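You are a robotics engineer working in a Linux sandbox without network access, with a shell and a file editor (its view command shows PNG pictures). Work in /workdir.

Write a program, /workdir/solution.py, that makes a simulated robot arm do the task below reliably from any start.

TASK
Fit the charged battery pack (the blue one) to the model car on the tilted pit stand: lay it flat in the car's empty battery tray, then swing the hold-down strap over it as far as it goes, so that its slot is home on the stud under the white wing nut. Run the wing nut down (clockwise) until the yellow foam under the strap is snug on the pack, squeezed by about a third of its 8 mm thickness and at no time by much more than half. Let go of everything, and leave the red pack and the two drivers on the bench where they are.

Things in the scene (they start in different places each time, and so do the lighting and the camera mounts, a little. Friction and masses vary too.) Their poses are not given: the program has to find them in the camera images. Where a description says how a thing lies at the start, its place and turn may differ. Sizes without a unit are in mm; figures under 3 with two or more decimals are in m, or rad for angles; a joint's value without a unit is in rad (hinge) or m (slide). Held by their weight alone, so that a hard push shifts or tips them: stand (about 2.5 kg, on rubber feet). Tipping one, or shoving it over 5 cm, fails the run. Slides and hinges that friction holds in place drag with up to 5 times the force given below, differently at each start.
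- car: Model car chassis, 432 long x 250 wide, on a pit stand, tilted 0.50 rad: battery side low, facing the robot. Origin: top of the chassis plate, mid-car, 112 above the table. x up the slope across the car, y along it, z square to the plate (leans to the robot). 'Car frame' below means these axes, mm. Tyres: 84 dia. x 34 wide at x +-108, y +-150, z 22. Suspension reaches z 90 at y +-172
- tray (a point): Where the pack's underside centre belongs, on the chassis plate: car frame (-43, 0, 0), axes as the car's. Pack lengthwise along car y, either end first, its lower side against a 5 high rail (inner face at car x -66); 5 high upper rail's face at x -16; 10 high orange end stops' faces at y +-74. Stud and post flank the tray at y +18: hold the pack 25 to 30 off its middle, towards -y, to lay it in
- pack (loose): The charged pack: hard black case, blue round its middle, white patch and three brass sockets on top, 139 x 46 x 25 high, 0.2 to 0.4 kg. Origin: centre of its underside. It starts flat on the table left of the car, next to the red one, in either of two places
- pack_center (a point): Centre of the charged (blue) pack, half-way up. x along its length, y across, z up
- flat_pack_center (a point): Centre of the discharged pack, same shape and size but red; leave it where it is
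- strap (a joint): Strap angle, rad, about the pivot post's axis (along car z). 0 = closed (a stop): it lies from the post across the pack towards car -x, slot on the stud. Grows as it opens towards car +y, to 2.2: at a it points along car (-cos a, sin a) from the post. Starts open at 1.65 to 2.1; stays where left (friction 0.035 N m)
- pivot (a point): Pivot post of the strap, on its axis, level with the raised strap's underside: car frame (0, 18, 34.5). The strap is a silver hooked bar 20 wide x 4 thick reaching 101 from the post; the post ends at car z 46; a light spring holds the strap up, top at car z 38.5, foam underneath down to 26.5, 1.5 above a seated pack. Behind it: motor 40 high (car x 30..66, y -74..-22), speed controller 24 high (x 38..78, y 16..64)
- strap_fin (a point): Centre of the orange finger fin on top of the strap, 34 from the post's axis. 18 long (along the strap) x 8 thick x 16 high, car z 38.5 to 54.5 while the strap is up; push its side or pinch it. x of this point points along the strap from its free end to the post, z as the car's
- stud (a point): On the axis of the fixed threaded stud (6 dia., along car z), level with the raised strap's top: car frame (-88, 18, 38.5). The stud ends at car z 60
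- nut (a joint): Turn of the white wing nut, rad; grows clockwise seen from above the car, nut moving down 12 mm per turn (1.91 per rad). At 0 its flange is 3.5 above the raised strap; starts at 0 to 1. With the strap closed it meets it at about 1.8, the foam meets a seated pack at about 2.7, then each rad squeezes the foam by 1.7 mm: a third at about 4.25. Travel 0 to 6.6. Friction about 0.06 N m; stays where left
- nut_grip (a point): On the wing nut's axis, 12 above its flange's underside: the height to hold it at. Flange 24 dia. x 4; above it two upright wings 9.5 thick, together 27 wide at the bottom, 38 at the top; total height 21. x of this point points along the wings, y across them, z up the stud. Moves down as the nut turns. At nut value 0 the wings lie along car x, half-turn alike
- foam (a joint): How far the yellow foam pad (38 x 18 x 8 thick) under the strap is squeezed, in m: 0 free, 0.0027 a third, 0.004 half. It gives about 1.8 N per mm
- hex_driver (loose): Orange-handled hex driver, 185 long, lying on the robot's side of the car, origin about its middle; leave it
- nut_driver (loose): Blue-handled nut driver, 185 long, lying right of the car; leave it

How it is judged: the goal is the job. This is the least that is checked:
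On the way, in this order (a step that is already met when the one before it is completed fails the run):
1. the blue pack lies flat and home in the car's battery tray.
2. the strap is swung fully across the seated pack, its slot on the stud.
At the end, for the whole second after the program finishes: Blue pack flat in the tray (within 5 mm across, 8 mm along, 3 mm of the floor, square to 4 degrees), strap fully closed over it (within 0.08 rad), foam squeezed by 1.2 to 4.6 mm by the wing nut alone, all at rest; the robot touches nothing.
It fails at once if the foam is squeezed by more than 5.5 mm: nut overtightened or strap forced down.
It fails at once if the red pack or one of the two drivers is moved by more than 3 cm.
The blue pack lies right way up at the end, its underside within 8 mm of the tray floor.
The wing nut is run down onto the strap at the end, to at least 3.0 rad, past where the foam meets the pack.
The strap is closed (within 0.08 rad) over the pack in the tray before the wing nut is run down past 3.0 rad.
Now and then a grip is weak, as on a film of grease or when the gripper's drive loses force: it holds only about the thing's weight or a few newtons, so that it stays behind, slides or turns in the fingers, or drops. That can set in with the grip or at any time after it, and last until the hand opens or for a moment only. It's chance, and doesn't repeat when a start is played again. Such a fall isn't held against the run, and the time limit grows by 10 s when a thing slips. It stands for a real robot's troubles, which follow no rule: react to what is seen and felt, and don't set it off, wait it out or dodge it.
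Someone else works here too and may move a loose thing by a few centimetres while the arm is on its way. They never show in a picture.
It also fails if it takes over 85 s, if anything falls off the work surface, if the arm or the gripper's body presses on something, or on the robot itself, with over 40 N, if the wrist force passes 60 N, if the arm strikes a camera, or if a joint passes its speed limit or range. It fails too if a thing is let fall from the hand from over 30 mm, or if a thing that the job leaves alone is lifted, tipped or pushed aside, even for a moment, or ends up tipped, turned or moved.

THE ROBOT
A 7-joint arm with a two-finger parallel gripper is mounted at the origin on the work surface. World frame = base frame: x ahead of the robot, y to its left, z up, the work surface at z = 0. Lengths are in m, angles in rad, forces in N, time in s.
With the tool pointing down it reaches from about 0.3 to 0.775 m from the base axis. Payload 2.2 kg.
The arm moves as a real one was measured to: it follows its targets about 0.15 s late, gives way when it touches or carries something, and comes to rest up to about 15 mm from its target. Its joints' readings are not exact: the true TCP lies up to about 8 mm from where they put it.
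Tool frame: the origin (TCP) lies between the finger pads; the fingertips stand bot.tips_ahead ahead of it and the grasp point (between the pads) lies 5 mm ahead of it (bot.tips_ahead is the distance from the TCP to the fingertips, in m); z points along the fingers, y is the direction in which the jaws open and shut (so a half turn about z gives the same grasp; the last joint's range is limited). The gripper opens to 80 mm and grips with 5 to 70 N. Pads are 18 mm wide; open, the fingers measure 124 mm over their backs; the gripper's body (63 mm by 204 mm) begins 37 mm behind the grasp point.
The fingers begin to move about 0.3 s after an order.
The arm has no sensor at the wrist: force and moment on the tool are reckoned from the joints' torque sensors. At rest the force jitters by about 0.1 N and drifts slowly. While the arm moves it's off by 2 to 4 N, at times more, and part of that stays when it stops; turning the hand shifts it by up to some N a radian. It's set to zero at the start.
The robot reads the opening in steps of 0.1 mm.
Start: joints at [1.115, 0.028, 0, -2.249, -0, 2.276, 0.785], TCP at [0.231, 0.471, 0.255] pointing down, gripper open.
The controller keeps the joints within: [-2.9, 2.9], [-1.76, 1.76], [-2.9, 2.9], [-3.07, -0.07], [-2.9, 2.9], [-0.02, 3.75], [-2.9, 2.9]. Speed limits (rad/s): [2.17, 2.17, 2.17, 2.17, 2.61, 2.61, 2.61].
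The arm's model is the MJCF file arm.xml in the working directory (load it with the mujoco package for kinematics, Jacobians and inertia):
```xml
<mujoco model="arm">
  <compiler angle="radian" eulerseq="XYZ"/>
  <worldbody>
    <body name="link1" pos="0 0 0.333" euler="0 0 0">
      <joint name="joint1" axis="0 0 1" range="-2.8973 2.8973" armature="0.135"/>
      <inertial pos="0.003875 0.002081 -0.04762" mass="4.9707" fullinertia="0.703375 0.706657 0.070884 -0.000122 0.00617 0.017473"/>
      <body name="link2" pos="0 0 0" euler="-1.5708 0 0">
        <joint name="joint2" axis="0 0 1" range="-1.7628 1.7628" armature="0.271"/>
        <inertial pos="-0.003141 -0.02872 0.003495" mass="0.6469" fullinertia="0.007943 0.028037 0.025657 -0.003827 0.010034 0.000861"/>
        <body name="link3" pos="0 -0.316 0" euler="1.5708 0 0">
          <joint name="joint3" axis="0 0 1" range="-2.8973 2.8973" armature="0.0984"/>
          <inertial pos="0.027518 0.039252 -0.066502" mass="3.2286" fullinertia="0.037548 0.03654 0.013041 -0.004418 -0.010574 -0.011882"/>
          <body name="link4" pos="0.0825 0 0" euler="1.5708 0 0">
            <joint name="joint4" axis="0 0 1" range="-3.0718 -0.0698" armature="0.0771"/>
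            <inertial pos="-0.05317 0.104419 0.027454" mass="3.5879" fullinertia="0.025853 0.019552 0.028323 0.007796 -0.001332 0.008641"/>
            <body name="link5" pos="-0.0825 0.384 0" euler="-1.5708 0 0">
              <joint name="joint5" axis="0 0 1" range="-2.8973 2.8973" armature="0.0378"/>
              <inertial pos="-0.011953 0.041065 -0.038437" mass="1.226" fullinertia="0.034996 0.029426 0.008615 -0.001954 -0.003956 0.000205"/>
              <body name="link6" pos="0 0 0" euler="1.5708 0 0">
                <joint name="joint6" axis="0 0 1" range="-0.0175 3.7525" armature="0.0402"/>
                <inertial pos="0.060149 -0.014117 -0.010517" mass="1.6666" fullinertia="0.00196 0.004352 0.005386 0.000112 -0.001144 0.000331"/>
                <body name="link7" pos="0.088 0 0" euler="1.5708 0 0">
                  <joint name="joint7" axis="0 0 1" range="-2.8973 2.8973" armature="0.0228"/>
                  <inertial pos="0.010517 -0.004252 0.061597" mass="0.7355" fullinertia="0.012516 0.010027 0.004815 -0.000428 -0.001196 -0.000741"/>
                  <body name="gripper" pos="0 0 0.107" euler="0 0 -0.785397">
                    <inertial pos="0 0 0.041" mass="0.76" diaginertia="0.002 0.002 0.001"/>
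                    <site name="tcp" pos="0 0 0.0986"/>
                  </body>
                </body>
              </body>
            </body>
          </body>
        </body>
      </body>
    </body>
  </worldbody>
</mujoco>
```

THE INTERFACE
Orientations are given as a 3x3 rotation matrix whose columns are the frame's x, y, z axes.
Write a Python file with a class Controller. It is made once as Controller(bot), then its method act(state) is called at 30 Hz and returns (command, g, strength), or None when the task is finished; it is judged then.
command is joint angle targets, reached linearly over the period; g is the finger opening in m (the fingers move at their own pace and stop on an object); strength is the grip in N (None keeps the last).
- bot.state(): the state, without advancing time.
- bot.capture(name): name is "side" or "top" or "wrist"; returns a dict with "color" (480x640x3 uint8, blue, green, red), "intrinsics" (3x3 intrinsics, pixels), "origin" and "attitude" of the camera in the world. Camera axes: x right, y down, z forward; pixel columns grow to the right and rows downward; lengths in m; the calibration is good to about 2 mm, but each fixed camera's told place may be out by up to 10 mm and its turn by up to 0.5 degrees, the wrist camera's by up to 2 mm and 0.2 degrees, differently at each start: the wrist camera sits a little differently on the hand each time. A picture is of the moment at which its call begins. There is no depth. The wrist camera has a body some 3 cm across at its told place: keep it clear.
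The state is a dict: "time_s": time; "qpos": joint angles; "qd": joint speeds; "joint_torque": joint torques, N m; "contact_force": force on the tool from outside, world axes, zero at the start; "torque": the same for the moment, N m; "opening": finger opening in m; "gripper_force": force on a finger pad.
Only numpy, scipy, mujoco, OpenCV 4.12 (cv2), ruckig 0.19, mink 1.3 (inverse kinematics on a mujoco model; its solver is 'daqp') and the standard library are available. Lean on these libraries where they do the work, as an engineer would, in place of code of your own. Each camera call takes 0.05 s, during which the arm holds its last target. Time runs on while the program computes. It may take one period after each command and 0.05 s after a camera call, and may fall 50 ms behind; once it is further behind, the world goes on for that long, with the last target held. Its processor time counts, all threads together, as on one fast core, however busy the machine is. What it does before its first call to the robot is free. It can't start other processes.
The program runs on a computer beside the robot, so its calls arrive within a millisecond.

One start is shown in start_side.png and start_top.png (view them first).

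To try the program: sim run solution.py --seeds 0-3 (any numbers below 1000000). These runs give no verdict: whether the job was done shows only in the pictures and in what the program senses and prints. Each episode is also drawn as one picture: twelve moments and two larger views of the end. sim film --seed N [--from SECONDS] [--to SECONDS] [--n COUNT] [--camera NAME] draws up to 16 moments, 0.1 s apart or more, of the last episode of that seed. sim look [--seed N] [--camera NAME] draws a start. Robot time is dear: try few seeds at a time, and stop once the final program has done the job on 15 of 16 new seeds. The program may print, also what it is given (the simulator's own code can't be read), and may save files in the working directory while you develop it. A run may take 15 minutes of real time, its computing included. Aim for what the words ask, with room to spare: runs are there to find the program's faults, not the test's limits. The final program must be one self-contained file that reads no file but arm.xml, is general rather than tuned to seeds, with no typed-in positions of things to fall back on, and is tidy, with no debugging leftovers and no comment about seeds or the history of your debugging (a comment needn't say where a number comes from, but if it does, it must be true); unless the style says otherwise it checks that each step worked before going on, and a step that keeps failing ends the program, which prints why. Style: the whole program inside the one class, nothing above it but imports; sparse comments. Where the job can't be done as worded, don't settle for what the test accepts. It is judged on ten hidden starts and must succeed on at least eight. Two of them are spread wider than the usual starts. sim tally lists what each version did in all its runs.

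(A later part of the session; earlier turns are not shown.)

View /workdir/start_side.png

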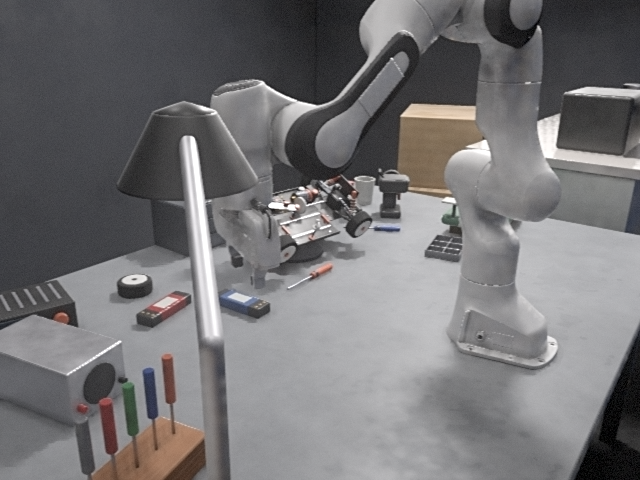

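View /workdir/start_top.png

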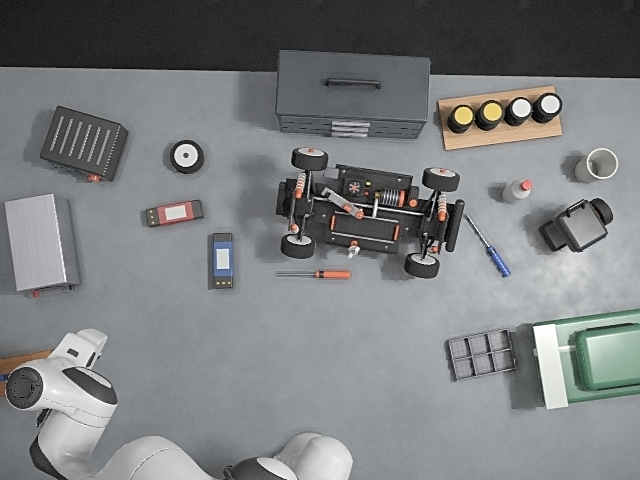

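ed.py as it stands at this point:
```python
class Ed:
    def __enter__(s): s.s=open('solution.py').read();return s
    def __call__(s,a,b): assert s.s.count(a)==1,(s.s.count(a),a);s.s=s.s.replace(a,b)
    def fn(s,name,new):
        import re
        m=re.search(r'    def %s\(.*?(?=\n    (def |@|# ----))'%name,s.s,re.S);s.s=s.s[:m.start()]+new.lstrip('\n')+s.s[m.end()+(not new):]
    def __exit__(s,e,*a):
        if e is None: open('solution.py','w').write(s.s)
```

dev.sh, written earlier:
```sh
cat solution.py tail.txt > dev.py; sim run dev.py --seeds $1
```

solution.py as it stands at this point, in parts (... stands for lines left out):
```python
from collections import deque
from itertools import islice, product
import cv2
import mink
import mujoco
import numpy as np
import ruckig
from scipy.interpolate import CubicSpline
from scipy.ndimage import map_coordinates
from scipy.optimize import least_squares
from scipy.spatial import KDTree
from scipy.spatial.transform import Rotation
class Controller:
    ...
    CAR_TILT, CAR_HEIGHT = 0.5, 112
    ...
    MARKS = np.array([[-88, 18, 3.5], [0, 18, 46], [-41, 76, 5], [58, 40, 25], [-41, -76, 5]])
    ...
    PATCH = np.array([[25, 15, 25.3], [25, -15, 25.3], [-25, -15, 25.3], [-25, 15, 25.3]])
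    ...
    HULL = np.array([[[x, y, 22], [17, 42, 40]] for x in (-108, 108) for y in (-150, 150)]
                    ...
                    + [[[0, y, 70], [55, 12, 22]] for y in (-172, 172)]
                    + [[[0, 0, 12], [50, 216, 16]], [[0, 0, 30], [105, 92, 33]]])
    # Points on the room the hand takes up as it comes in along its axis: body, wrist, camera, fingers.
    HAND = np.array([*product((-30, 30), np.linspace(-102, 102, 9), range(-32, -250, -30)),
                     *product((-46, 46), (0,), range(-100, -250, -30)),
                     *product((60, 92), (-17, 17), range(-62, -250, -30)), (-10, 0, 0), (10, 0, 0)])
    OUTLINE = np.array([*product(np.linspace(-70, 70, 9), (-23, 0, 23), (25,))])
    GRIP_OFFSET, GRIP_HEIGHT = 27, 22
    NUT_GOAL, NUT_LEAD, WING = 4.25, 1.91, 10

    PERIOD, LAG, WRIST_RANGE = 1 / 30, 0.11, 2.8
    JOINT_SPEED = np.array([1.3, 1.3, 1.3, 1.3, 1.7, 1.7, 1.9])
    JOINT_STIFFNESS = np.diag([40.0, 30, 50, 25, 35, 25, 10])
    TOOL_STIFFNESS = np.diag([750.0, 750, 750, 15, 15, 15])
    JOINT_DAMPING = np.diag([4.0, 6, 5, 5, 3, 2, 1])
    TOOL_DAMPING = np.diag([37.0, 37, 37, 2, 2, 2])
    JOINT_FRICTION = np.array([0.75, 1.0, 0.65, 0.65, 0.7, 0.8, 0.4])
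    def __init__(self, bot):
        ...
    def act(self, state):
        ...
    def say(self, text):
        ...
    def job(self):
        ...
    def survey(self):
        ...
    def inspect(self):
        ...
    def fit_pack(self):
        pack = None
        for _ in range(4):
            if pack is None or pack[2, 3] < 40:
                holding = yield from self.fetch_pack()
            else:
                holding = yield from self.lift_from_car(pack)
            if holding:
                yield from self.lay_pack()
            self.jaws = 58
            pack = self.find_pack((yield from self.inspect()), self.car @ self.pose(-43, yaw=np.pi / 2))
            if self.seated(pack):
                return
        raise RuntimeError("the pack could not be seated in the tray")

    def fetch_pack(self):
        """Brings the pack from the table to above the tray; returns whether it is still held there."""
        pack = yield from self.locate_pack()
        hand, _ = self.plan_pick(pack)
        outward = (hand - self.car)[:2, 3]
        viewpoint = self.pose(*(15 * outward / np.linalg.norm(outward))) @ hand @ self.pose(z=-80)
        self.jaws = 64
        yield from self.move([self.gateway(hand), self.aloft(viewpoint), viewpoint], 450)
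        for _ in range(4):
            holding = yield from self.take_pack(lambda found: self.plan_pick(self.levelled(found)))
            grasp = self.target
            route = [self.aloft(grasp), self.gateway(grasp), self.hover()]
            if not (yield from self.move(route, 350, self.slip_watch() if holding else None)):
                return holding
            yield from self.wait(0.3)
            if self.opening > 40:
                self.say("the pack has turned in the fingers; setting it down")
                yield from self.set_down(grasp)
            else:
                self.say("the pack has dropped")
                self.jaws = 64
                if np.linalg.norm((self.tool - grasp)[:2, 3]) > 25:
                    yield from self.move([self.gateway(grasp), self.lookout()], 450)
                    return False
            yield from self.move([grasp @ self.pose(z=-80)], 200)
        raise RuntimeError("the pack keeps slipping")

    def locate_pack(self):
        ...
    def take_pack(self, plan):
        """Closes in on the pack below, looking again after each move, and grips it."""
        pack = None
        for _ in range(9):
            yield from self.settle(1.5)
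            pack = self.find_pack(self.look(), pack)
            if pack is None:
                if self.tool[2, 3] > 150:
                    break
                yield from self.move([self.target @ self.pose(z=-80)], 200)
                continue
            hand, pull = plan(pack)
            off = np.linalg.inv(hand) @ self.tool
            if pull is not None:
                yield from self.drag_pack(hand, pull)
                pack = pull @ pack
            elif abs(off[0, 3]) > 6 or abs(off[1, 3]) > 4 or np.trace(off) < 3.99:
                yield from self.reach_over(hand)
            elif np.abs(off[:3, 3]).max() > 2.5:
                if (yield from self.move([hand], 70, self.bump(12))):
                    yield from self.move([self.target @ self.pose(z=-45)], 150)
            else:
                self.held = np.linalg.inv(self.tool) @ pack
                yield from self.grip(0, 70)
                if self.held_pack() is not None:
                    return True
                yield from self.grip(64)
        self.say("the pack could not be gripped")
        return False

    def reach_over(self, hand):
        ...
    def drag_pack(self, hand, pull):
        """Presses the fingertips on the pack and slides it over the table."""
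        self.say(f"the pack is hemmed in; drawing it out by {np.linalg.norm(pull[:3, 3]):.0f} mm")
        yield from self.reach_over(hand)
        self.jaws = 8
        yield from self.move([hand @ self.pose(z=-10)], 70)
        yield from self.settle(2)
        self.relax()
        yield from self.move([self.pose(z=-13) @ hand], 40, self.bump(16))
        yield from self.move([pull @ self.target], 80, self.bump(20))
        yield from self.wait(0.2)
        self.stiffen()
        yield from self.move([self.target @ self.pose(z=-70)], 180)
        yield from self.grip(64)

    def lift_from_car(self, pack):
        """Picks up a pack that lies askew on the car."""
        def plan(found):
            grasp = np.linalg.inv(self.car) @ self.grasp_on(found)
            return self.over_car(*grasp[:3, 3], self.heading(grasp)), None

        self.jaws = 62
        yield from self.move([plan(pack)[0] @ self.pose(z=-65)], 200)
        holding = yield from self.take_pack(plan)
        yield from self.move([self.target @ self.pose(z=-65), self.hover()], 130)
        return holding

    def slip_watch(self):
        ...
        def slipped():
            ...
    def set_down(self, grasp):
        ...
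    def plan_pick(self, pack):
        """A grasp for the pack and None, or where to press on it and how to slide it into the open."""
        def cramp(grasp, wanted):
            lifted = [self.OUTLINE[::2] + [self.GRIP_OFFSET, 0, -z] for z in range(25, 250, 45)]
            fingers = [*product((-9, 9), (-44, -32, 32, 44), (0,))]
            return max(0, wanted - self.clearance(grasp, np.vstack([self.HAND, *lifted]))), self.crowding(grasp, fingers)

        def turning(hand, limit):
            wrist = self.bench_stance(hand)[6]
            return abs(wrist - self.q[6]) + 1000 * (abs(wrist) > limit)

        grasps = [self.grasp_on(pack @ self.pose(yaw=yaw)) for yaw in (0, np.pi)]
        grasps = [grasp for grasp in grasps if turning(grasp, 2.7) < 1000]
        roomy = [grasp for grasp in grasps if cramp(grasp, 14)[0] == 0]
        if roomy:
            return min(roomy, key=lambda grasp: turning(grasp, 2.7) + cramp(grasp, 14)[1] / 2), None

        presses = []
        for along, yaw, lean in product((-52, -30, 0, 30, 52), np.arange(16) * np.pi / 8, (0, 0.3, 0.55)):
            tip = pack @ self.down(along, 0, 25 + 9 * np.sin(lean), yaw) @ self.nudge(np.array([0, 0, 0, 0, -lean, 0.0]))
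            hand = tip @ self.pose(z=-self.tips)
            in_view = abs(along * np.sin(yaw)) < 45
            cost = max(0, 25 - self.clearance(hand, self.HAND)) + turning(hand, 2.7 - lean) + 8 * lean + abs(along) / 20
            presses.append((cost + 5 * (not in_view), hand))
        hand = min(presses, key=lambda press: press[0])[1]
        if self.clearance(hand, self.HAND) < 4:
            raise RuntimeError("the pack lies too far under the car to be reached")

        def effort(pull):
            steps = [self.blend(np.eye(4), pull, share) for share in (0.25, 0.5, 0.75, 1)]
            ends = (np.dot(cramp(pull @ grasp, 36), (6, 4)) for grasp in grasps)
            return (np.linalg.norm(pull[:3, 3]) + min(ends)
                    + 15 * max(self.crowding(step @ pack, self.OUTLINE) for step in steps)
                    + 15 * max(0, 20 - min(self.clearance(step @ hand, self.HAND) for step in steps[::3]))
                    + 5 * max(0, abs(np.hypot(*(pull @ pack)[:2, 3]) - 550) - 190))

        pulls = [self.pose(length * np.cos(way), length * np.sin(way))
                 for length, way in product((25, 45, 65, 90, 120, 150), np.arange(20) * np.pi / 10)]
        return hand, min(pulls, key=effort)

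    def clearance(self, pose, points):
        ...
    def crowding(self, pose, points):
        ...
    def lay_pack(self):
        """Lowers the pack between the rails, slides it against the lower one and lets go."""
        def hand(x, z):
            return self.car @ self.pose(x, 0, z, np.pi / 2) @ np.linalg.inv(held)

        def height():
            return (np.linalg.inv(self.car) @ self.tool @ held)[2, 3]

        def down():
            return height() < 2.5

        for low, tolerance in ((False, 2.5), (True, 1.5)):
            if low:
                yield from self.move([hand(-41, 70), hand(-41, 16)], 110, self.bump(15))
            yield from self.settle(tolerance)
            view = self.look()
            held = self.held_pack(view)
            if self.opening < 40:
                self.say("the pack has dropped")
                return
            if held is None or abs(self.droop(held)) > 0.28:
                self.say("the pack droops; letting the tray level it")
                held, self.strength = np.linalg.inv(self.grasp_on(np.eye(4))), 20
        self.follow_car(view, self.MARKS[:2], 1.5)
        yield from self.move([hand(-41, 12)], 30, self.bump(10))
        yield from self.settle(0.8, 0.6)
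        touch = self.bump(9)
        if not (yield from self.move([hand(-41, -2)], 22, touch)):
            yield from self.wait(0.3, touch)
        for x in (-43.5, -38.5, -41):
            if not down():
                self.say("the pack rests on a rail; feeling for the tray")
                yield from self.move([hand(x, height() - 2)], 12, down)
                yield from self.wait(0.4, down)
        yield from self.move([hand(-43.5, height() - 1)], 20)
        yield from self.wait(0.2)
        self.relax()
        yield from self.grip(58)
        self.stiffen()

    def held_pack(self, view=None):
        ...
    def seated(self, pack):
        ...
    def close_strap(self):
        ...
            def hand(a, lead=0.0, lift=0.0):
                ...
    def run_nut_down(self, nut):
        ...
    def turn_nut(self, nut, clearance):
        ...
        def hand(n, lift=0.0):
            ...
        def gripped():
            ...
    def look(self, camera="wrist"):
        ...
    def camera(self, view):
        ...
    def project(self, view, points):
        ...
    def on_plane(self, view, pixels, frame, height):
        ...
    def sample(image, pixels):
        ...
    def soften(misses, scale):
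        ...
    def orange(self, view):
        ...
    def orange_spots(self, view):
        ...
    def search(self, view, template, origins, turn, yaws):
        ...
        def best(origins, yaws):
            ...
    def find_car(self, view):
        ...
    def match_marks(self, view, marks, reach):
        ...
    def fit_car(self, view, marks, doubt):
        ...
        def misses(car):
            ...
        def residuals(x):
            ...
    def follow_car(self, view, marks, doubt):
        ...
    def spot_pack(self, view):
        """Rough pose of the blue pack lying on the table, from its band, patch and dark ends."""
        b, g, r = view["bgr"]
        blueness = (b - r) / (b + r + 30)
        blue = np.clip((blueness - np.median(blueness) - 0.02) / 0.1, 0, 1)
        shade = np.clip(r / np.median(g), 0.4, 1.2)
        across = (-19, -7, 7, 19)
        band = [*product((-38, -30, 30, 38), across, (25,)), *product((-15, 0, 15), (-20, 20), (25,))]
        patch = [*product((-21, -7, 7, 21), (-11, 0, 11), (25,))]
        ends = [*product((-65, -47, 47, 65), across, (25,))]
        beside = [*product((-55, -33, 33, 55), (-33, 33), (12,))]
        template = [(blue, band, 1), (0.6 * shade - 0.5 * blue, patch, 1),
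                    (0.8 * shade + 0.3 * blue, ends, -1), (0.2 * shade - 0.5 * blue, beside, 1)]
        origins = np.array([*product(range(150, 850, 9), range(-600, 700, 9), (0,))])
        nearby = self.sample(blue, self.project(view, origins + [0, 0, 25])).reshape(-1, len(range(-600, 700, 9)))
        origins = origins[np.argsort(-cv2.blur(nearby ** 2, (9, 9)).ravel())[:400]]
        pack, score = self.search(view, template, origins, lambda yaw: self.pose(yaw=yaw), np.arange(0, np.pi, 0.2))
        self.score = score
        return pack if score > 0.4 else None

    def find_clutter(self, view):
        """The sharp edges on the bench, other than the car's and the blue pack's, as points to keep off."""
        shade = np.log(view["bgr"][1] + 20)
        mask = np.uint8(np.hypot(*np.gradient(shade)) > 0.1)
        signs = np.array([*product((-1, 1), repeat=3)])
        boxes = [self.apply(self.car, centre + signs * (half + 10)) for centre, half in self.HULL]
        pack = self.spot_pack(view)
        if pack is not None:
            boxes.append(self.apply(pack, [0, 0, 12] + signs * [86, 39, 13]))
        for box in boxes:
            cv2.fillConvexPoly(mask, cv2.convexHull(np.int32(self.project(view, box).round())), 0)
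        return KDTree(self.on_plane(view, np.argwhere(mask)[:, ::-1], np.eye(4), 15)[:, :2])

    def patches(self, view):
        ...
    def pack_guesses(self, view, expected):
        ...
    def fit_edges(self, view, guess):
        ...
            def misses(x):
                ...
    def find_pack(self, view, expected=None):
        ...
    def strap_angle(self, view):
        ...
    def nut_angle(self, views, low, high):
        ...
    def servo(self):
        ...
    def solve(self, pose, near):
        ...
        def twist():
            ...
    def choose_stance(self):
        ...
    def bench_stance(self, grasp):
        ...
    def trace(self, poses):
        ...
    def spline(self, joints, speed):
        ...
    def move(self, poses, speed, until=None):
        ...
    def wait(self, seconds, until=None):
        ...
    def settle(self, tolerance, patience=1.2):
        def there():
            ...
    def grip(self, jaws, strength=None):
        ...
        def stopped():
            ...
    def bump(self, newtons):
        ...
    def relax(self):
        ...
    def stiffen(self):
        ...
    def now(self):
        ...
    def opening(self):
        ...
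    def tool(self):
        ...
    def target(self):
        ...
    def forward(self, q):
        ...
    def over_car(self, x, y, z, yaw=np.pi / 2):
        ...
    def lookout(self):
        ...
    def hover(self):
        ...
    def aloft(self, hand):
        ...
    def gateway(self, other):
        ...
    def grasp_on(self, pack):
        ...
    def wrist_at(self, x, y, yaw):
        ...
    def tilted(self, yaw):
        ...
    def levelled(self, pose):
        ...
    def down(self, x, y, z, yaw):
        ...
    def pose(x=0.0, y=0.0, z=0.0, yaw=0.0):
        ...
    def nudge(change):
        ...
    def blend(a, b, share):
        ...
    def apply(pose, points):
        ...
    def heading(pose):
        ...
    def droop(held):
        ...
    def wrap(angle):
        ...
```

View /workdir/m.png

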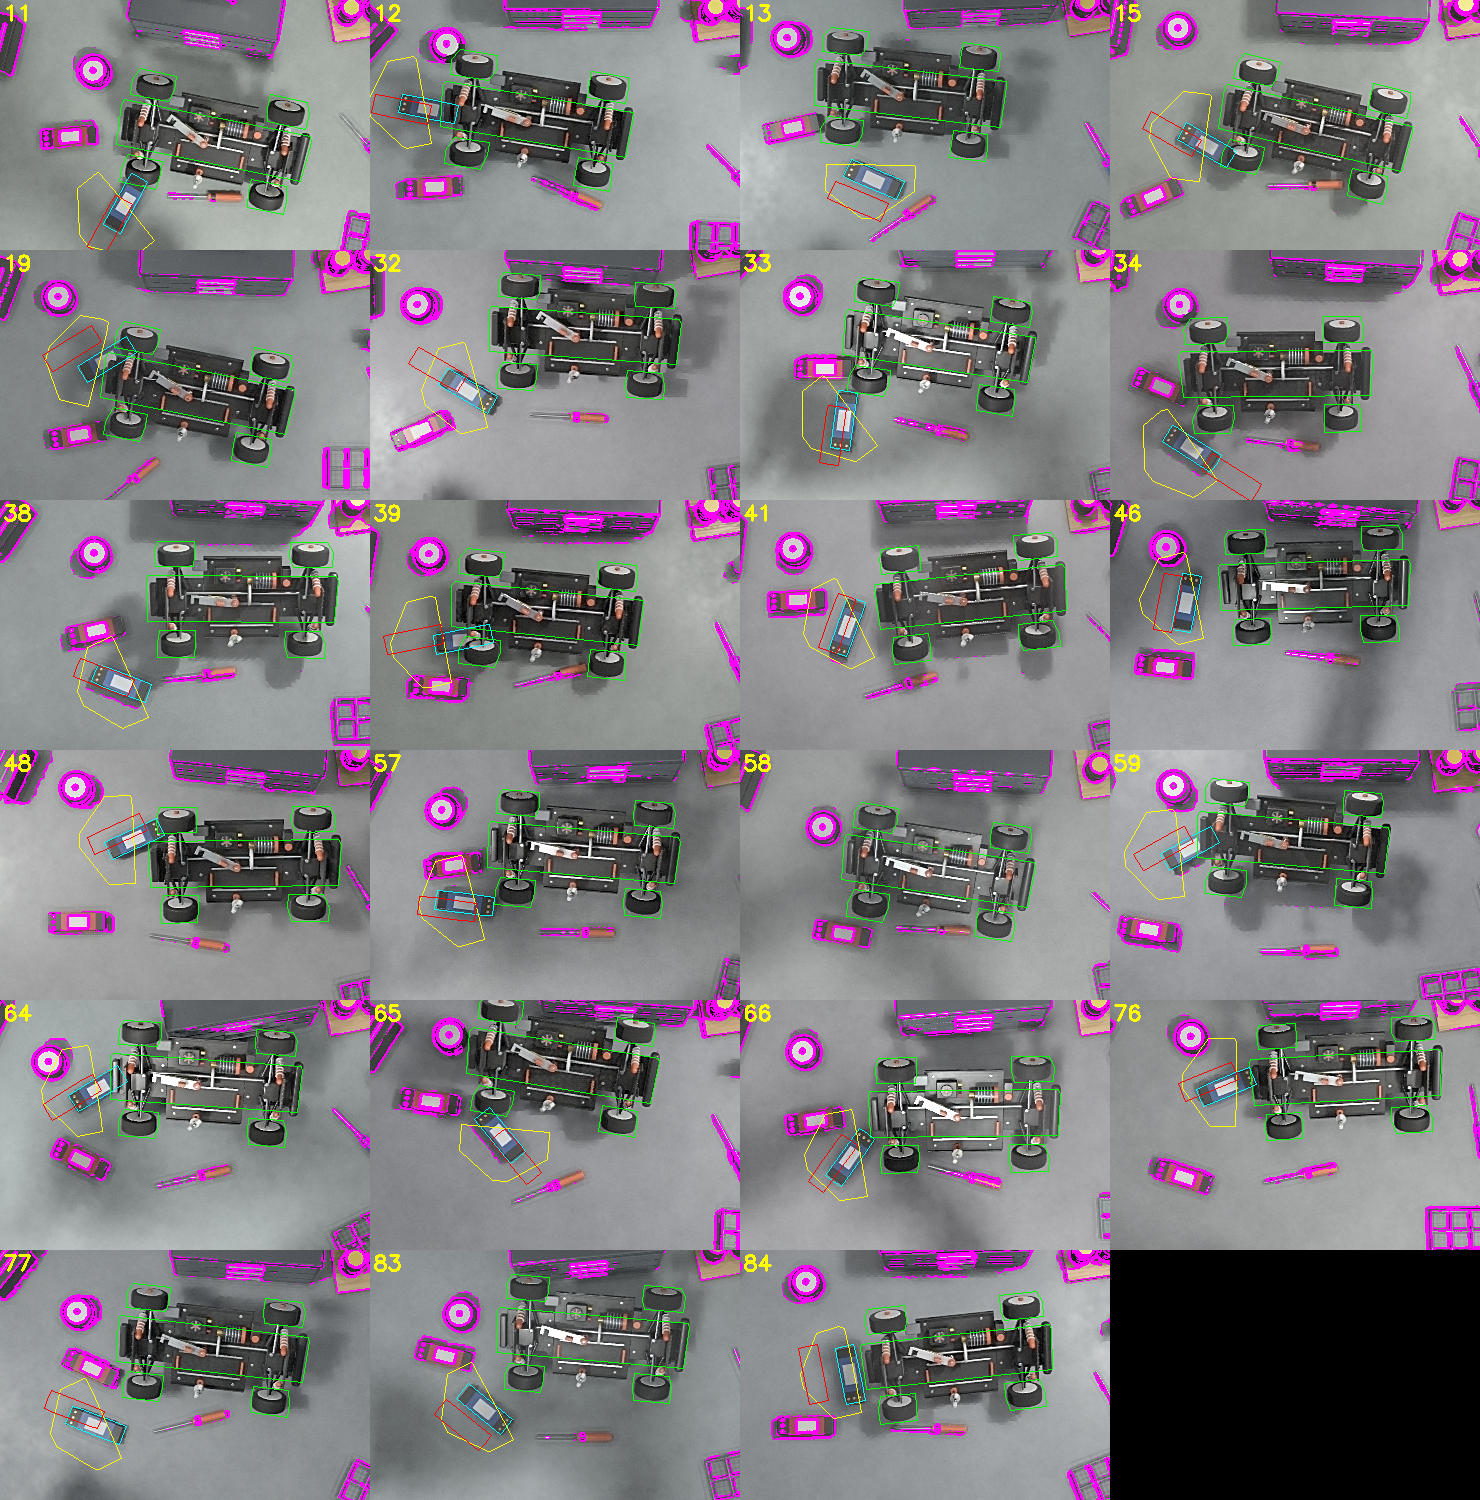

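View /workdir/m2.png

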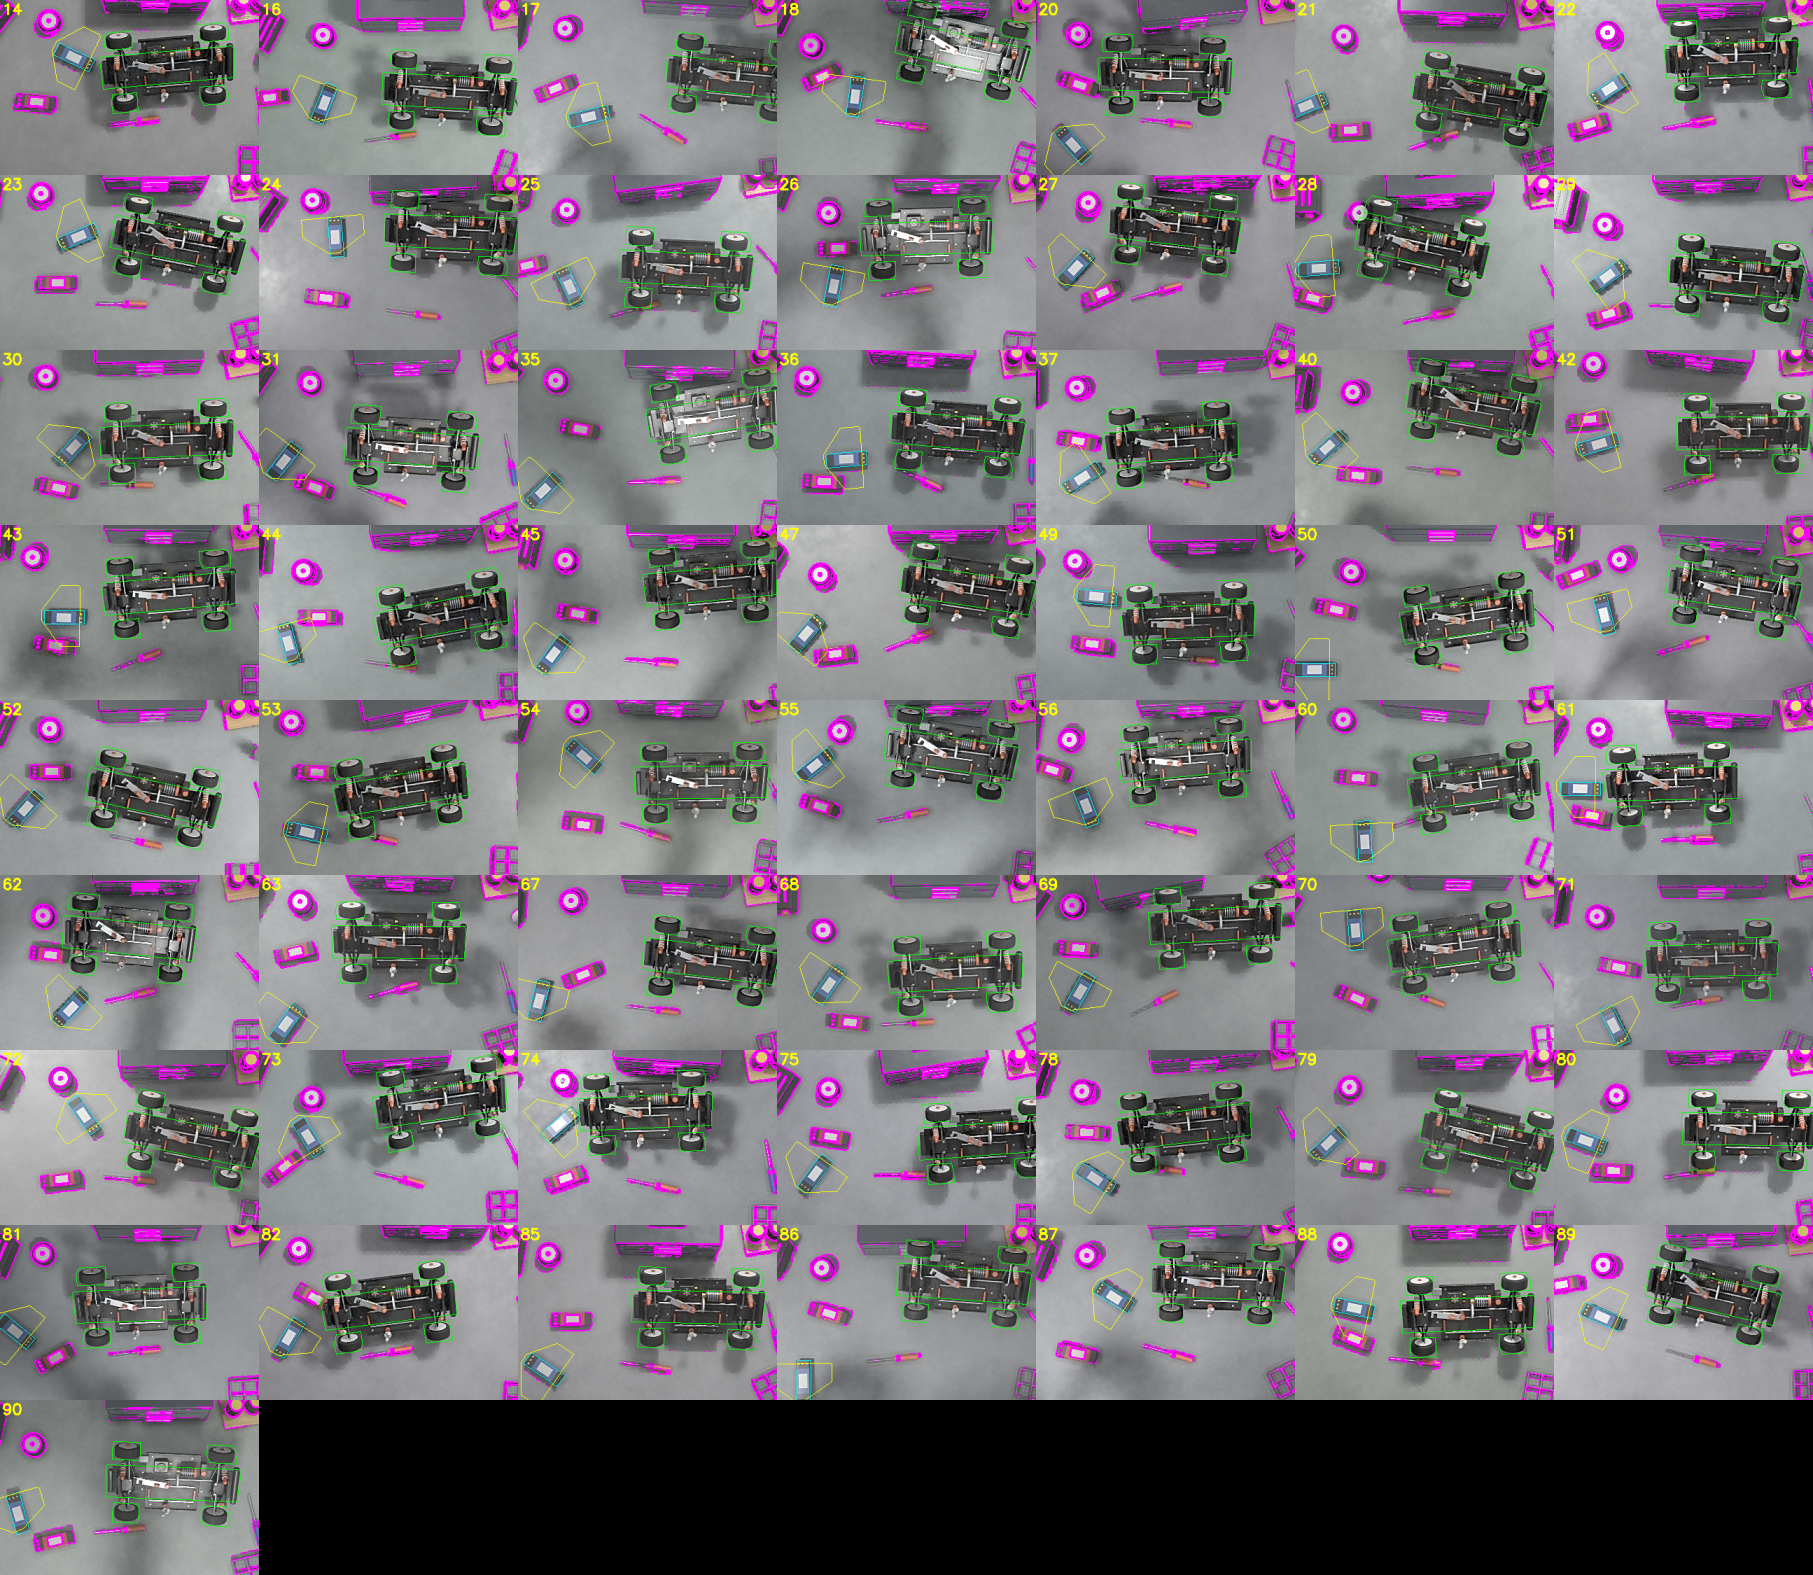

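```bash
cd /workdir; python - <<'E'
from ed import Ed
with Ed() as r:
    r("        self.score = score\n","");r("score > 0.4 else","score > 0.45 else");r("shade)) > 0.1)","shade)) > 0.08)")
    r("+ 5 * max(0, abs(np.hypot(*(pull @ pack)[:2, 3]) - 550) - 190))","+ 15 * max(0, abs(np.hypot(*(pull @ pack)[:2, 3]) - 560) - 200))")
    r("if cramp(grasp, 14)[0] == 0]","if np.all(np.less_equal(cramp(grasp, 14), (0, 12)))]")
    r("(-44, -32, 32, 44)","(-42, -30, 30, 42)")
    r.s=r.s.replace("self.jaws = 64","self.jaws = self.OPEN").replace("self.grip(64)","self.grip(self.OPEN)").replace("self.jaws = 62","self.jaws = self.OPEN").replace("self.jaws = 58","self.jaws = self.OPEN").replace("self.grip(58)","self.grip(self.OPEN)")
    r("GRIP_OFFSET, GRIP_HEIGHT = 27, 22","GRIP_OFFSET, GRIP_HEIGHT, OPEN = 27, 22, 60")
s=open('t8.py').read()
E
for k in 11 18-19 39 74 84; do bash dev.sh $k; done 2>&1 | grep -v ' run$'
```

```text
seed 11: ran (44.43 s, 0.78 s of it while the program computed)
  peaks (forces smoothed over 0.04 s; joint_speed as a share of its limit): {'wrist_N': 21.26, 'joint_speed': 0.78}
  printed:
    tag 36157
      2.7 s    fit True [13.94  2.83 -5.9 ] yaw -0.21 miss [3.2 0.6 1.  0.4 1.2] q [-0.7 -0.2  0.7 -2.9 -0.4  3.2 -0.2]
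      3.6 s  car at [529. -25. 113.] mm, nut at 0.15 rad
      6.3 s  the pack is hemmed in; drawing it out by 65 mm
     16.3 s    held [27.93  0.   -2.88] droop 0.01 open 45.6 gf 70
     20.9 s    fit True [-3.   -1.75 -0.95] yaw -0.21 miss [0.9 0.7]
     23.1 s  the pack rests on a rail; feeling for the tray
     24.3 s  the pack rests on a rail; feeling for the tray
     25.7 s  the pack rests on a rail; feeling for the tray
     30.5 s  pack lies [-2.4 13.5 25.3] mm from home, tilted 0.23 rad
     31.5 s  the pack could not be gripped
     34.7 s  pack lies [-2.2 13.6 25.2] mm from home, tilted 0.22 rad
     35.7 s  the pack could not be gripped
     38.9 s  pack lies [-1.6 13.5 24.7] mm from home, tilted 0.22 rad
     39.9 s  the pack could not be gripped
     43.0 s  pack lies [-2.  13.8 25.4] mm from home, tilted 0.23 rad
     43.0 s  giving up: the pack could not be seated in the tray
seed 11 drawn, picture: /workdir/pics/film_23_11.png
seed 18: ran (43.1 s, 0.32 s of it while the program computed)
  peaks (forces smoothed over 0.04 s; joint_speed as a share of its limit): {'wrist_N': 8.56, 'joint_speed': 0.8}; upsets: ['pack was moved 35 mm at 4.6 s']
  printed:
    tag 37855
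      2.8 s    fit True [ 3.2  -9.38  1.99] yaw -0.19 miss [0.3 0.4 0.3 0.2 0.9] q [-0.2  0.2  0.  -2.4 -0.2  3.1 -0.6]
      3.5 s  car at [ 666. -144.  115.] mm, nut at 1.03 rad
     10.6 s    held [26.55  0.   -2.76] droop 0.00 open 45.6 gf 70
     22.4 s  pack lies [-0.2  0.5  0.8] mm from home, tilted 0.01 rad
     31.7 s  strap at -0.007 rad
     41.7 s  nut at 4.24 rad by the hand, 4.22 rad in the picture
     41.7 s  done
seed 19: ran (67.33 s, 0.97 s of it while the program computed)
  peaks (forces smoothed over 0.04 s; joint_speed as a share of its limit): {'wrist_N': 10.07, 'joint_speed': 0.77}
  printed:
    tag 39235
      2.5 s    fit True [ -4.62 -13.52   2.51] yaw -0.20 miss [0.3 7.9 0.3 0.1 0.4] q [-0.  -0.1 -0.1 -2.7 -1.2  3.1  0.5]
      3.2 s  car at [522. -14. 112.] mm, nut at 0.29 rad
      6.7 s  the pack is hemmed in; drawing it out by 65 mm
     14.0 s  the pack is hemmed in; drawing it out by 90 mm
     25.7 s    held [25.61  0.   -1.93] droop -0.02 open 45.6 gf 70
     30.7 s    fit True [-1.11 -1.52 -0.04] yaw -0.20 miss [0.  0.1]
     32.7 s  the pack rests on a rail; feeling for the tray
     34.0 s  the pack rests on a rail; feeling for the tray
     35.4 s  the pack rests on a rail; feeling for the tray
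     39.5 s  pack lies [0.  1.  2.3] mm from home, tilted 0.01 rad
     48.8 s    fit True [-0.12  0.14 -0.38] yaw -0.20 miss [6.8 0.4 0.5]
     48.8 s  strap at -0.007 rad
     58.0 s  nut at 2.83 rad by the hand, 2.81 rad in the picture
     65.9 s  nut at 4.26 rad by the hand, 4.24 rad in the picture
     65.9 s  done
seed 18 drawn, picture: /workdir/pics/film_25_18.png
seed 19 drawn, picture: /workdir/pics/film_25_19.png
seed 39: ran (56.15 s, 0.67 s of it while the program computed)
  peaks (forces smoothed over 0.04 s; joint_speed as a share of its limit): {'wrist_N': 13.75, 'joint_speed': 0.78}
  printed:
    tag 37259
      2.3 s    fit True [1.19 2.7  0.81] yaw -0.10 miss [0.5 0.1 0.2 0.3 1. ] q [ 0.7  0.  -0.7 -2.6 -0.9  3.1  0.2]
      3.1 s  car at [589.  37. 113.] mm, nut at 0.57 rad
      5.6 s  the pack is hemmed in; drawing it out by 120 mm
     17.1 s    held [28.03  0.   -2.18] droop 0.02 open 45.6 gf 70
     27.6 s  pack lies [ 0.1 -0.5 -0. ] mm from home, tilted 0.01 rad
     37.2 s  strap at -0.016 rad
     47.4 s  nut at 4.03 rad by the hand, 4.03 rad in the picture
     54.8 s  nut at 4.25 rad by the hand, 4.23 rad in the picture
     54.8 s  done
seed 39 drawn, picture: /workdir/pics/film_26_39.png
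seed 74: ran (56.32 s, 0.48 s of it while the program computed)
  peaks (forces smoothed over 0.04 s; joint_speed as a share of its limit): {'wrist_N': 13.4, 'joint_speed': 0.78}
  printed:
    tag 37655
      2.7 s    fit True [ 8.09 13.97 -4.25] yaw 0.03 miss [2.5 0.4 0.7 0.3 3. ] q [-0.   0.2  0.  -2.5 -0.1  3.2 -0.7]
      3.6 s  car at [660.  30. 113.] mm, nut at 0.57 rad
      6.5 s  the pack is hemmed in; drawing it out by 25 mm
     22.3 s    held [25.11  0.   -2.55] droop -0.02 open 45.6 gf 70
     35.1 s  pack lies [0.  0.3 2.4] mm from home, tilted 0.00 rad
     44.4 s  strap at 0.003 rad
     54.9 s  nut at 4.24 rad by the hand, 4.20 rad in the picture
     54.9 s  done
seed 74 drawn, picture: /workdir/pics/film_27_74.png
seed 84: ran (63.82 s, 0.72 s of it while the program computed)
  peaks (forces smoothed over 0.04 s; joint_speed as a share of its limit): {'wrist_N': 11.64, 'joint_speed': 0.81}
  printed:
    tag 39104
      3.4 s    fit True [-2.08 -2.59  2.99] yaw 0.12 miss [0.2 0.3 0.3 0.3 1. ] q [-0.3  0.   0.3 -2.6  1.   3.1 -1.9]
      4.0 s  car at [583. -57. 114.] mm, nut at 0.19 rad
      7.8 s  the pack is hemmed in; drawing it out by 90 mm
     21.1 s    held [25.52  0.   -2.89] droop -0.00 open 45.6 gf 70
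     34.0 s  pack lies [0.1 0.1 1.8] mm from home, tilted 0.01 rad
     44.2 s    fit True [-2.03  0.39 -0.26] yaw 0.11 miss [0.5 0.3 0.5]
     44.2 s  strap at -0.039 rad
     54.7 s  nut at 3.83 rad by the hand, 3.81 rad in the picture
     62.4 s  nut at 4.25 rad by the hand, 4.25 rad in the picture
     62.4 s  done
seed 84 drawn, picture: /workdir/pics/film_28_84.png
```

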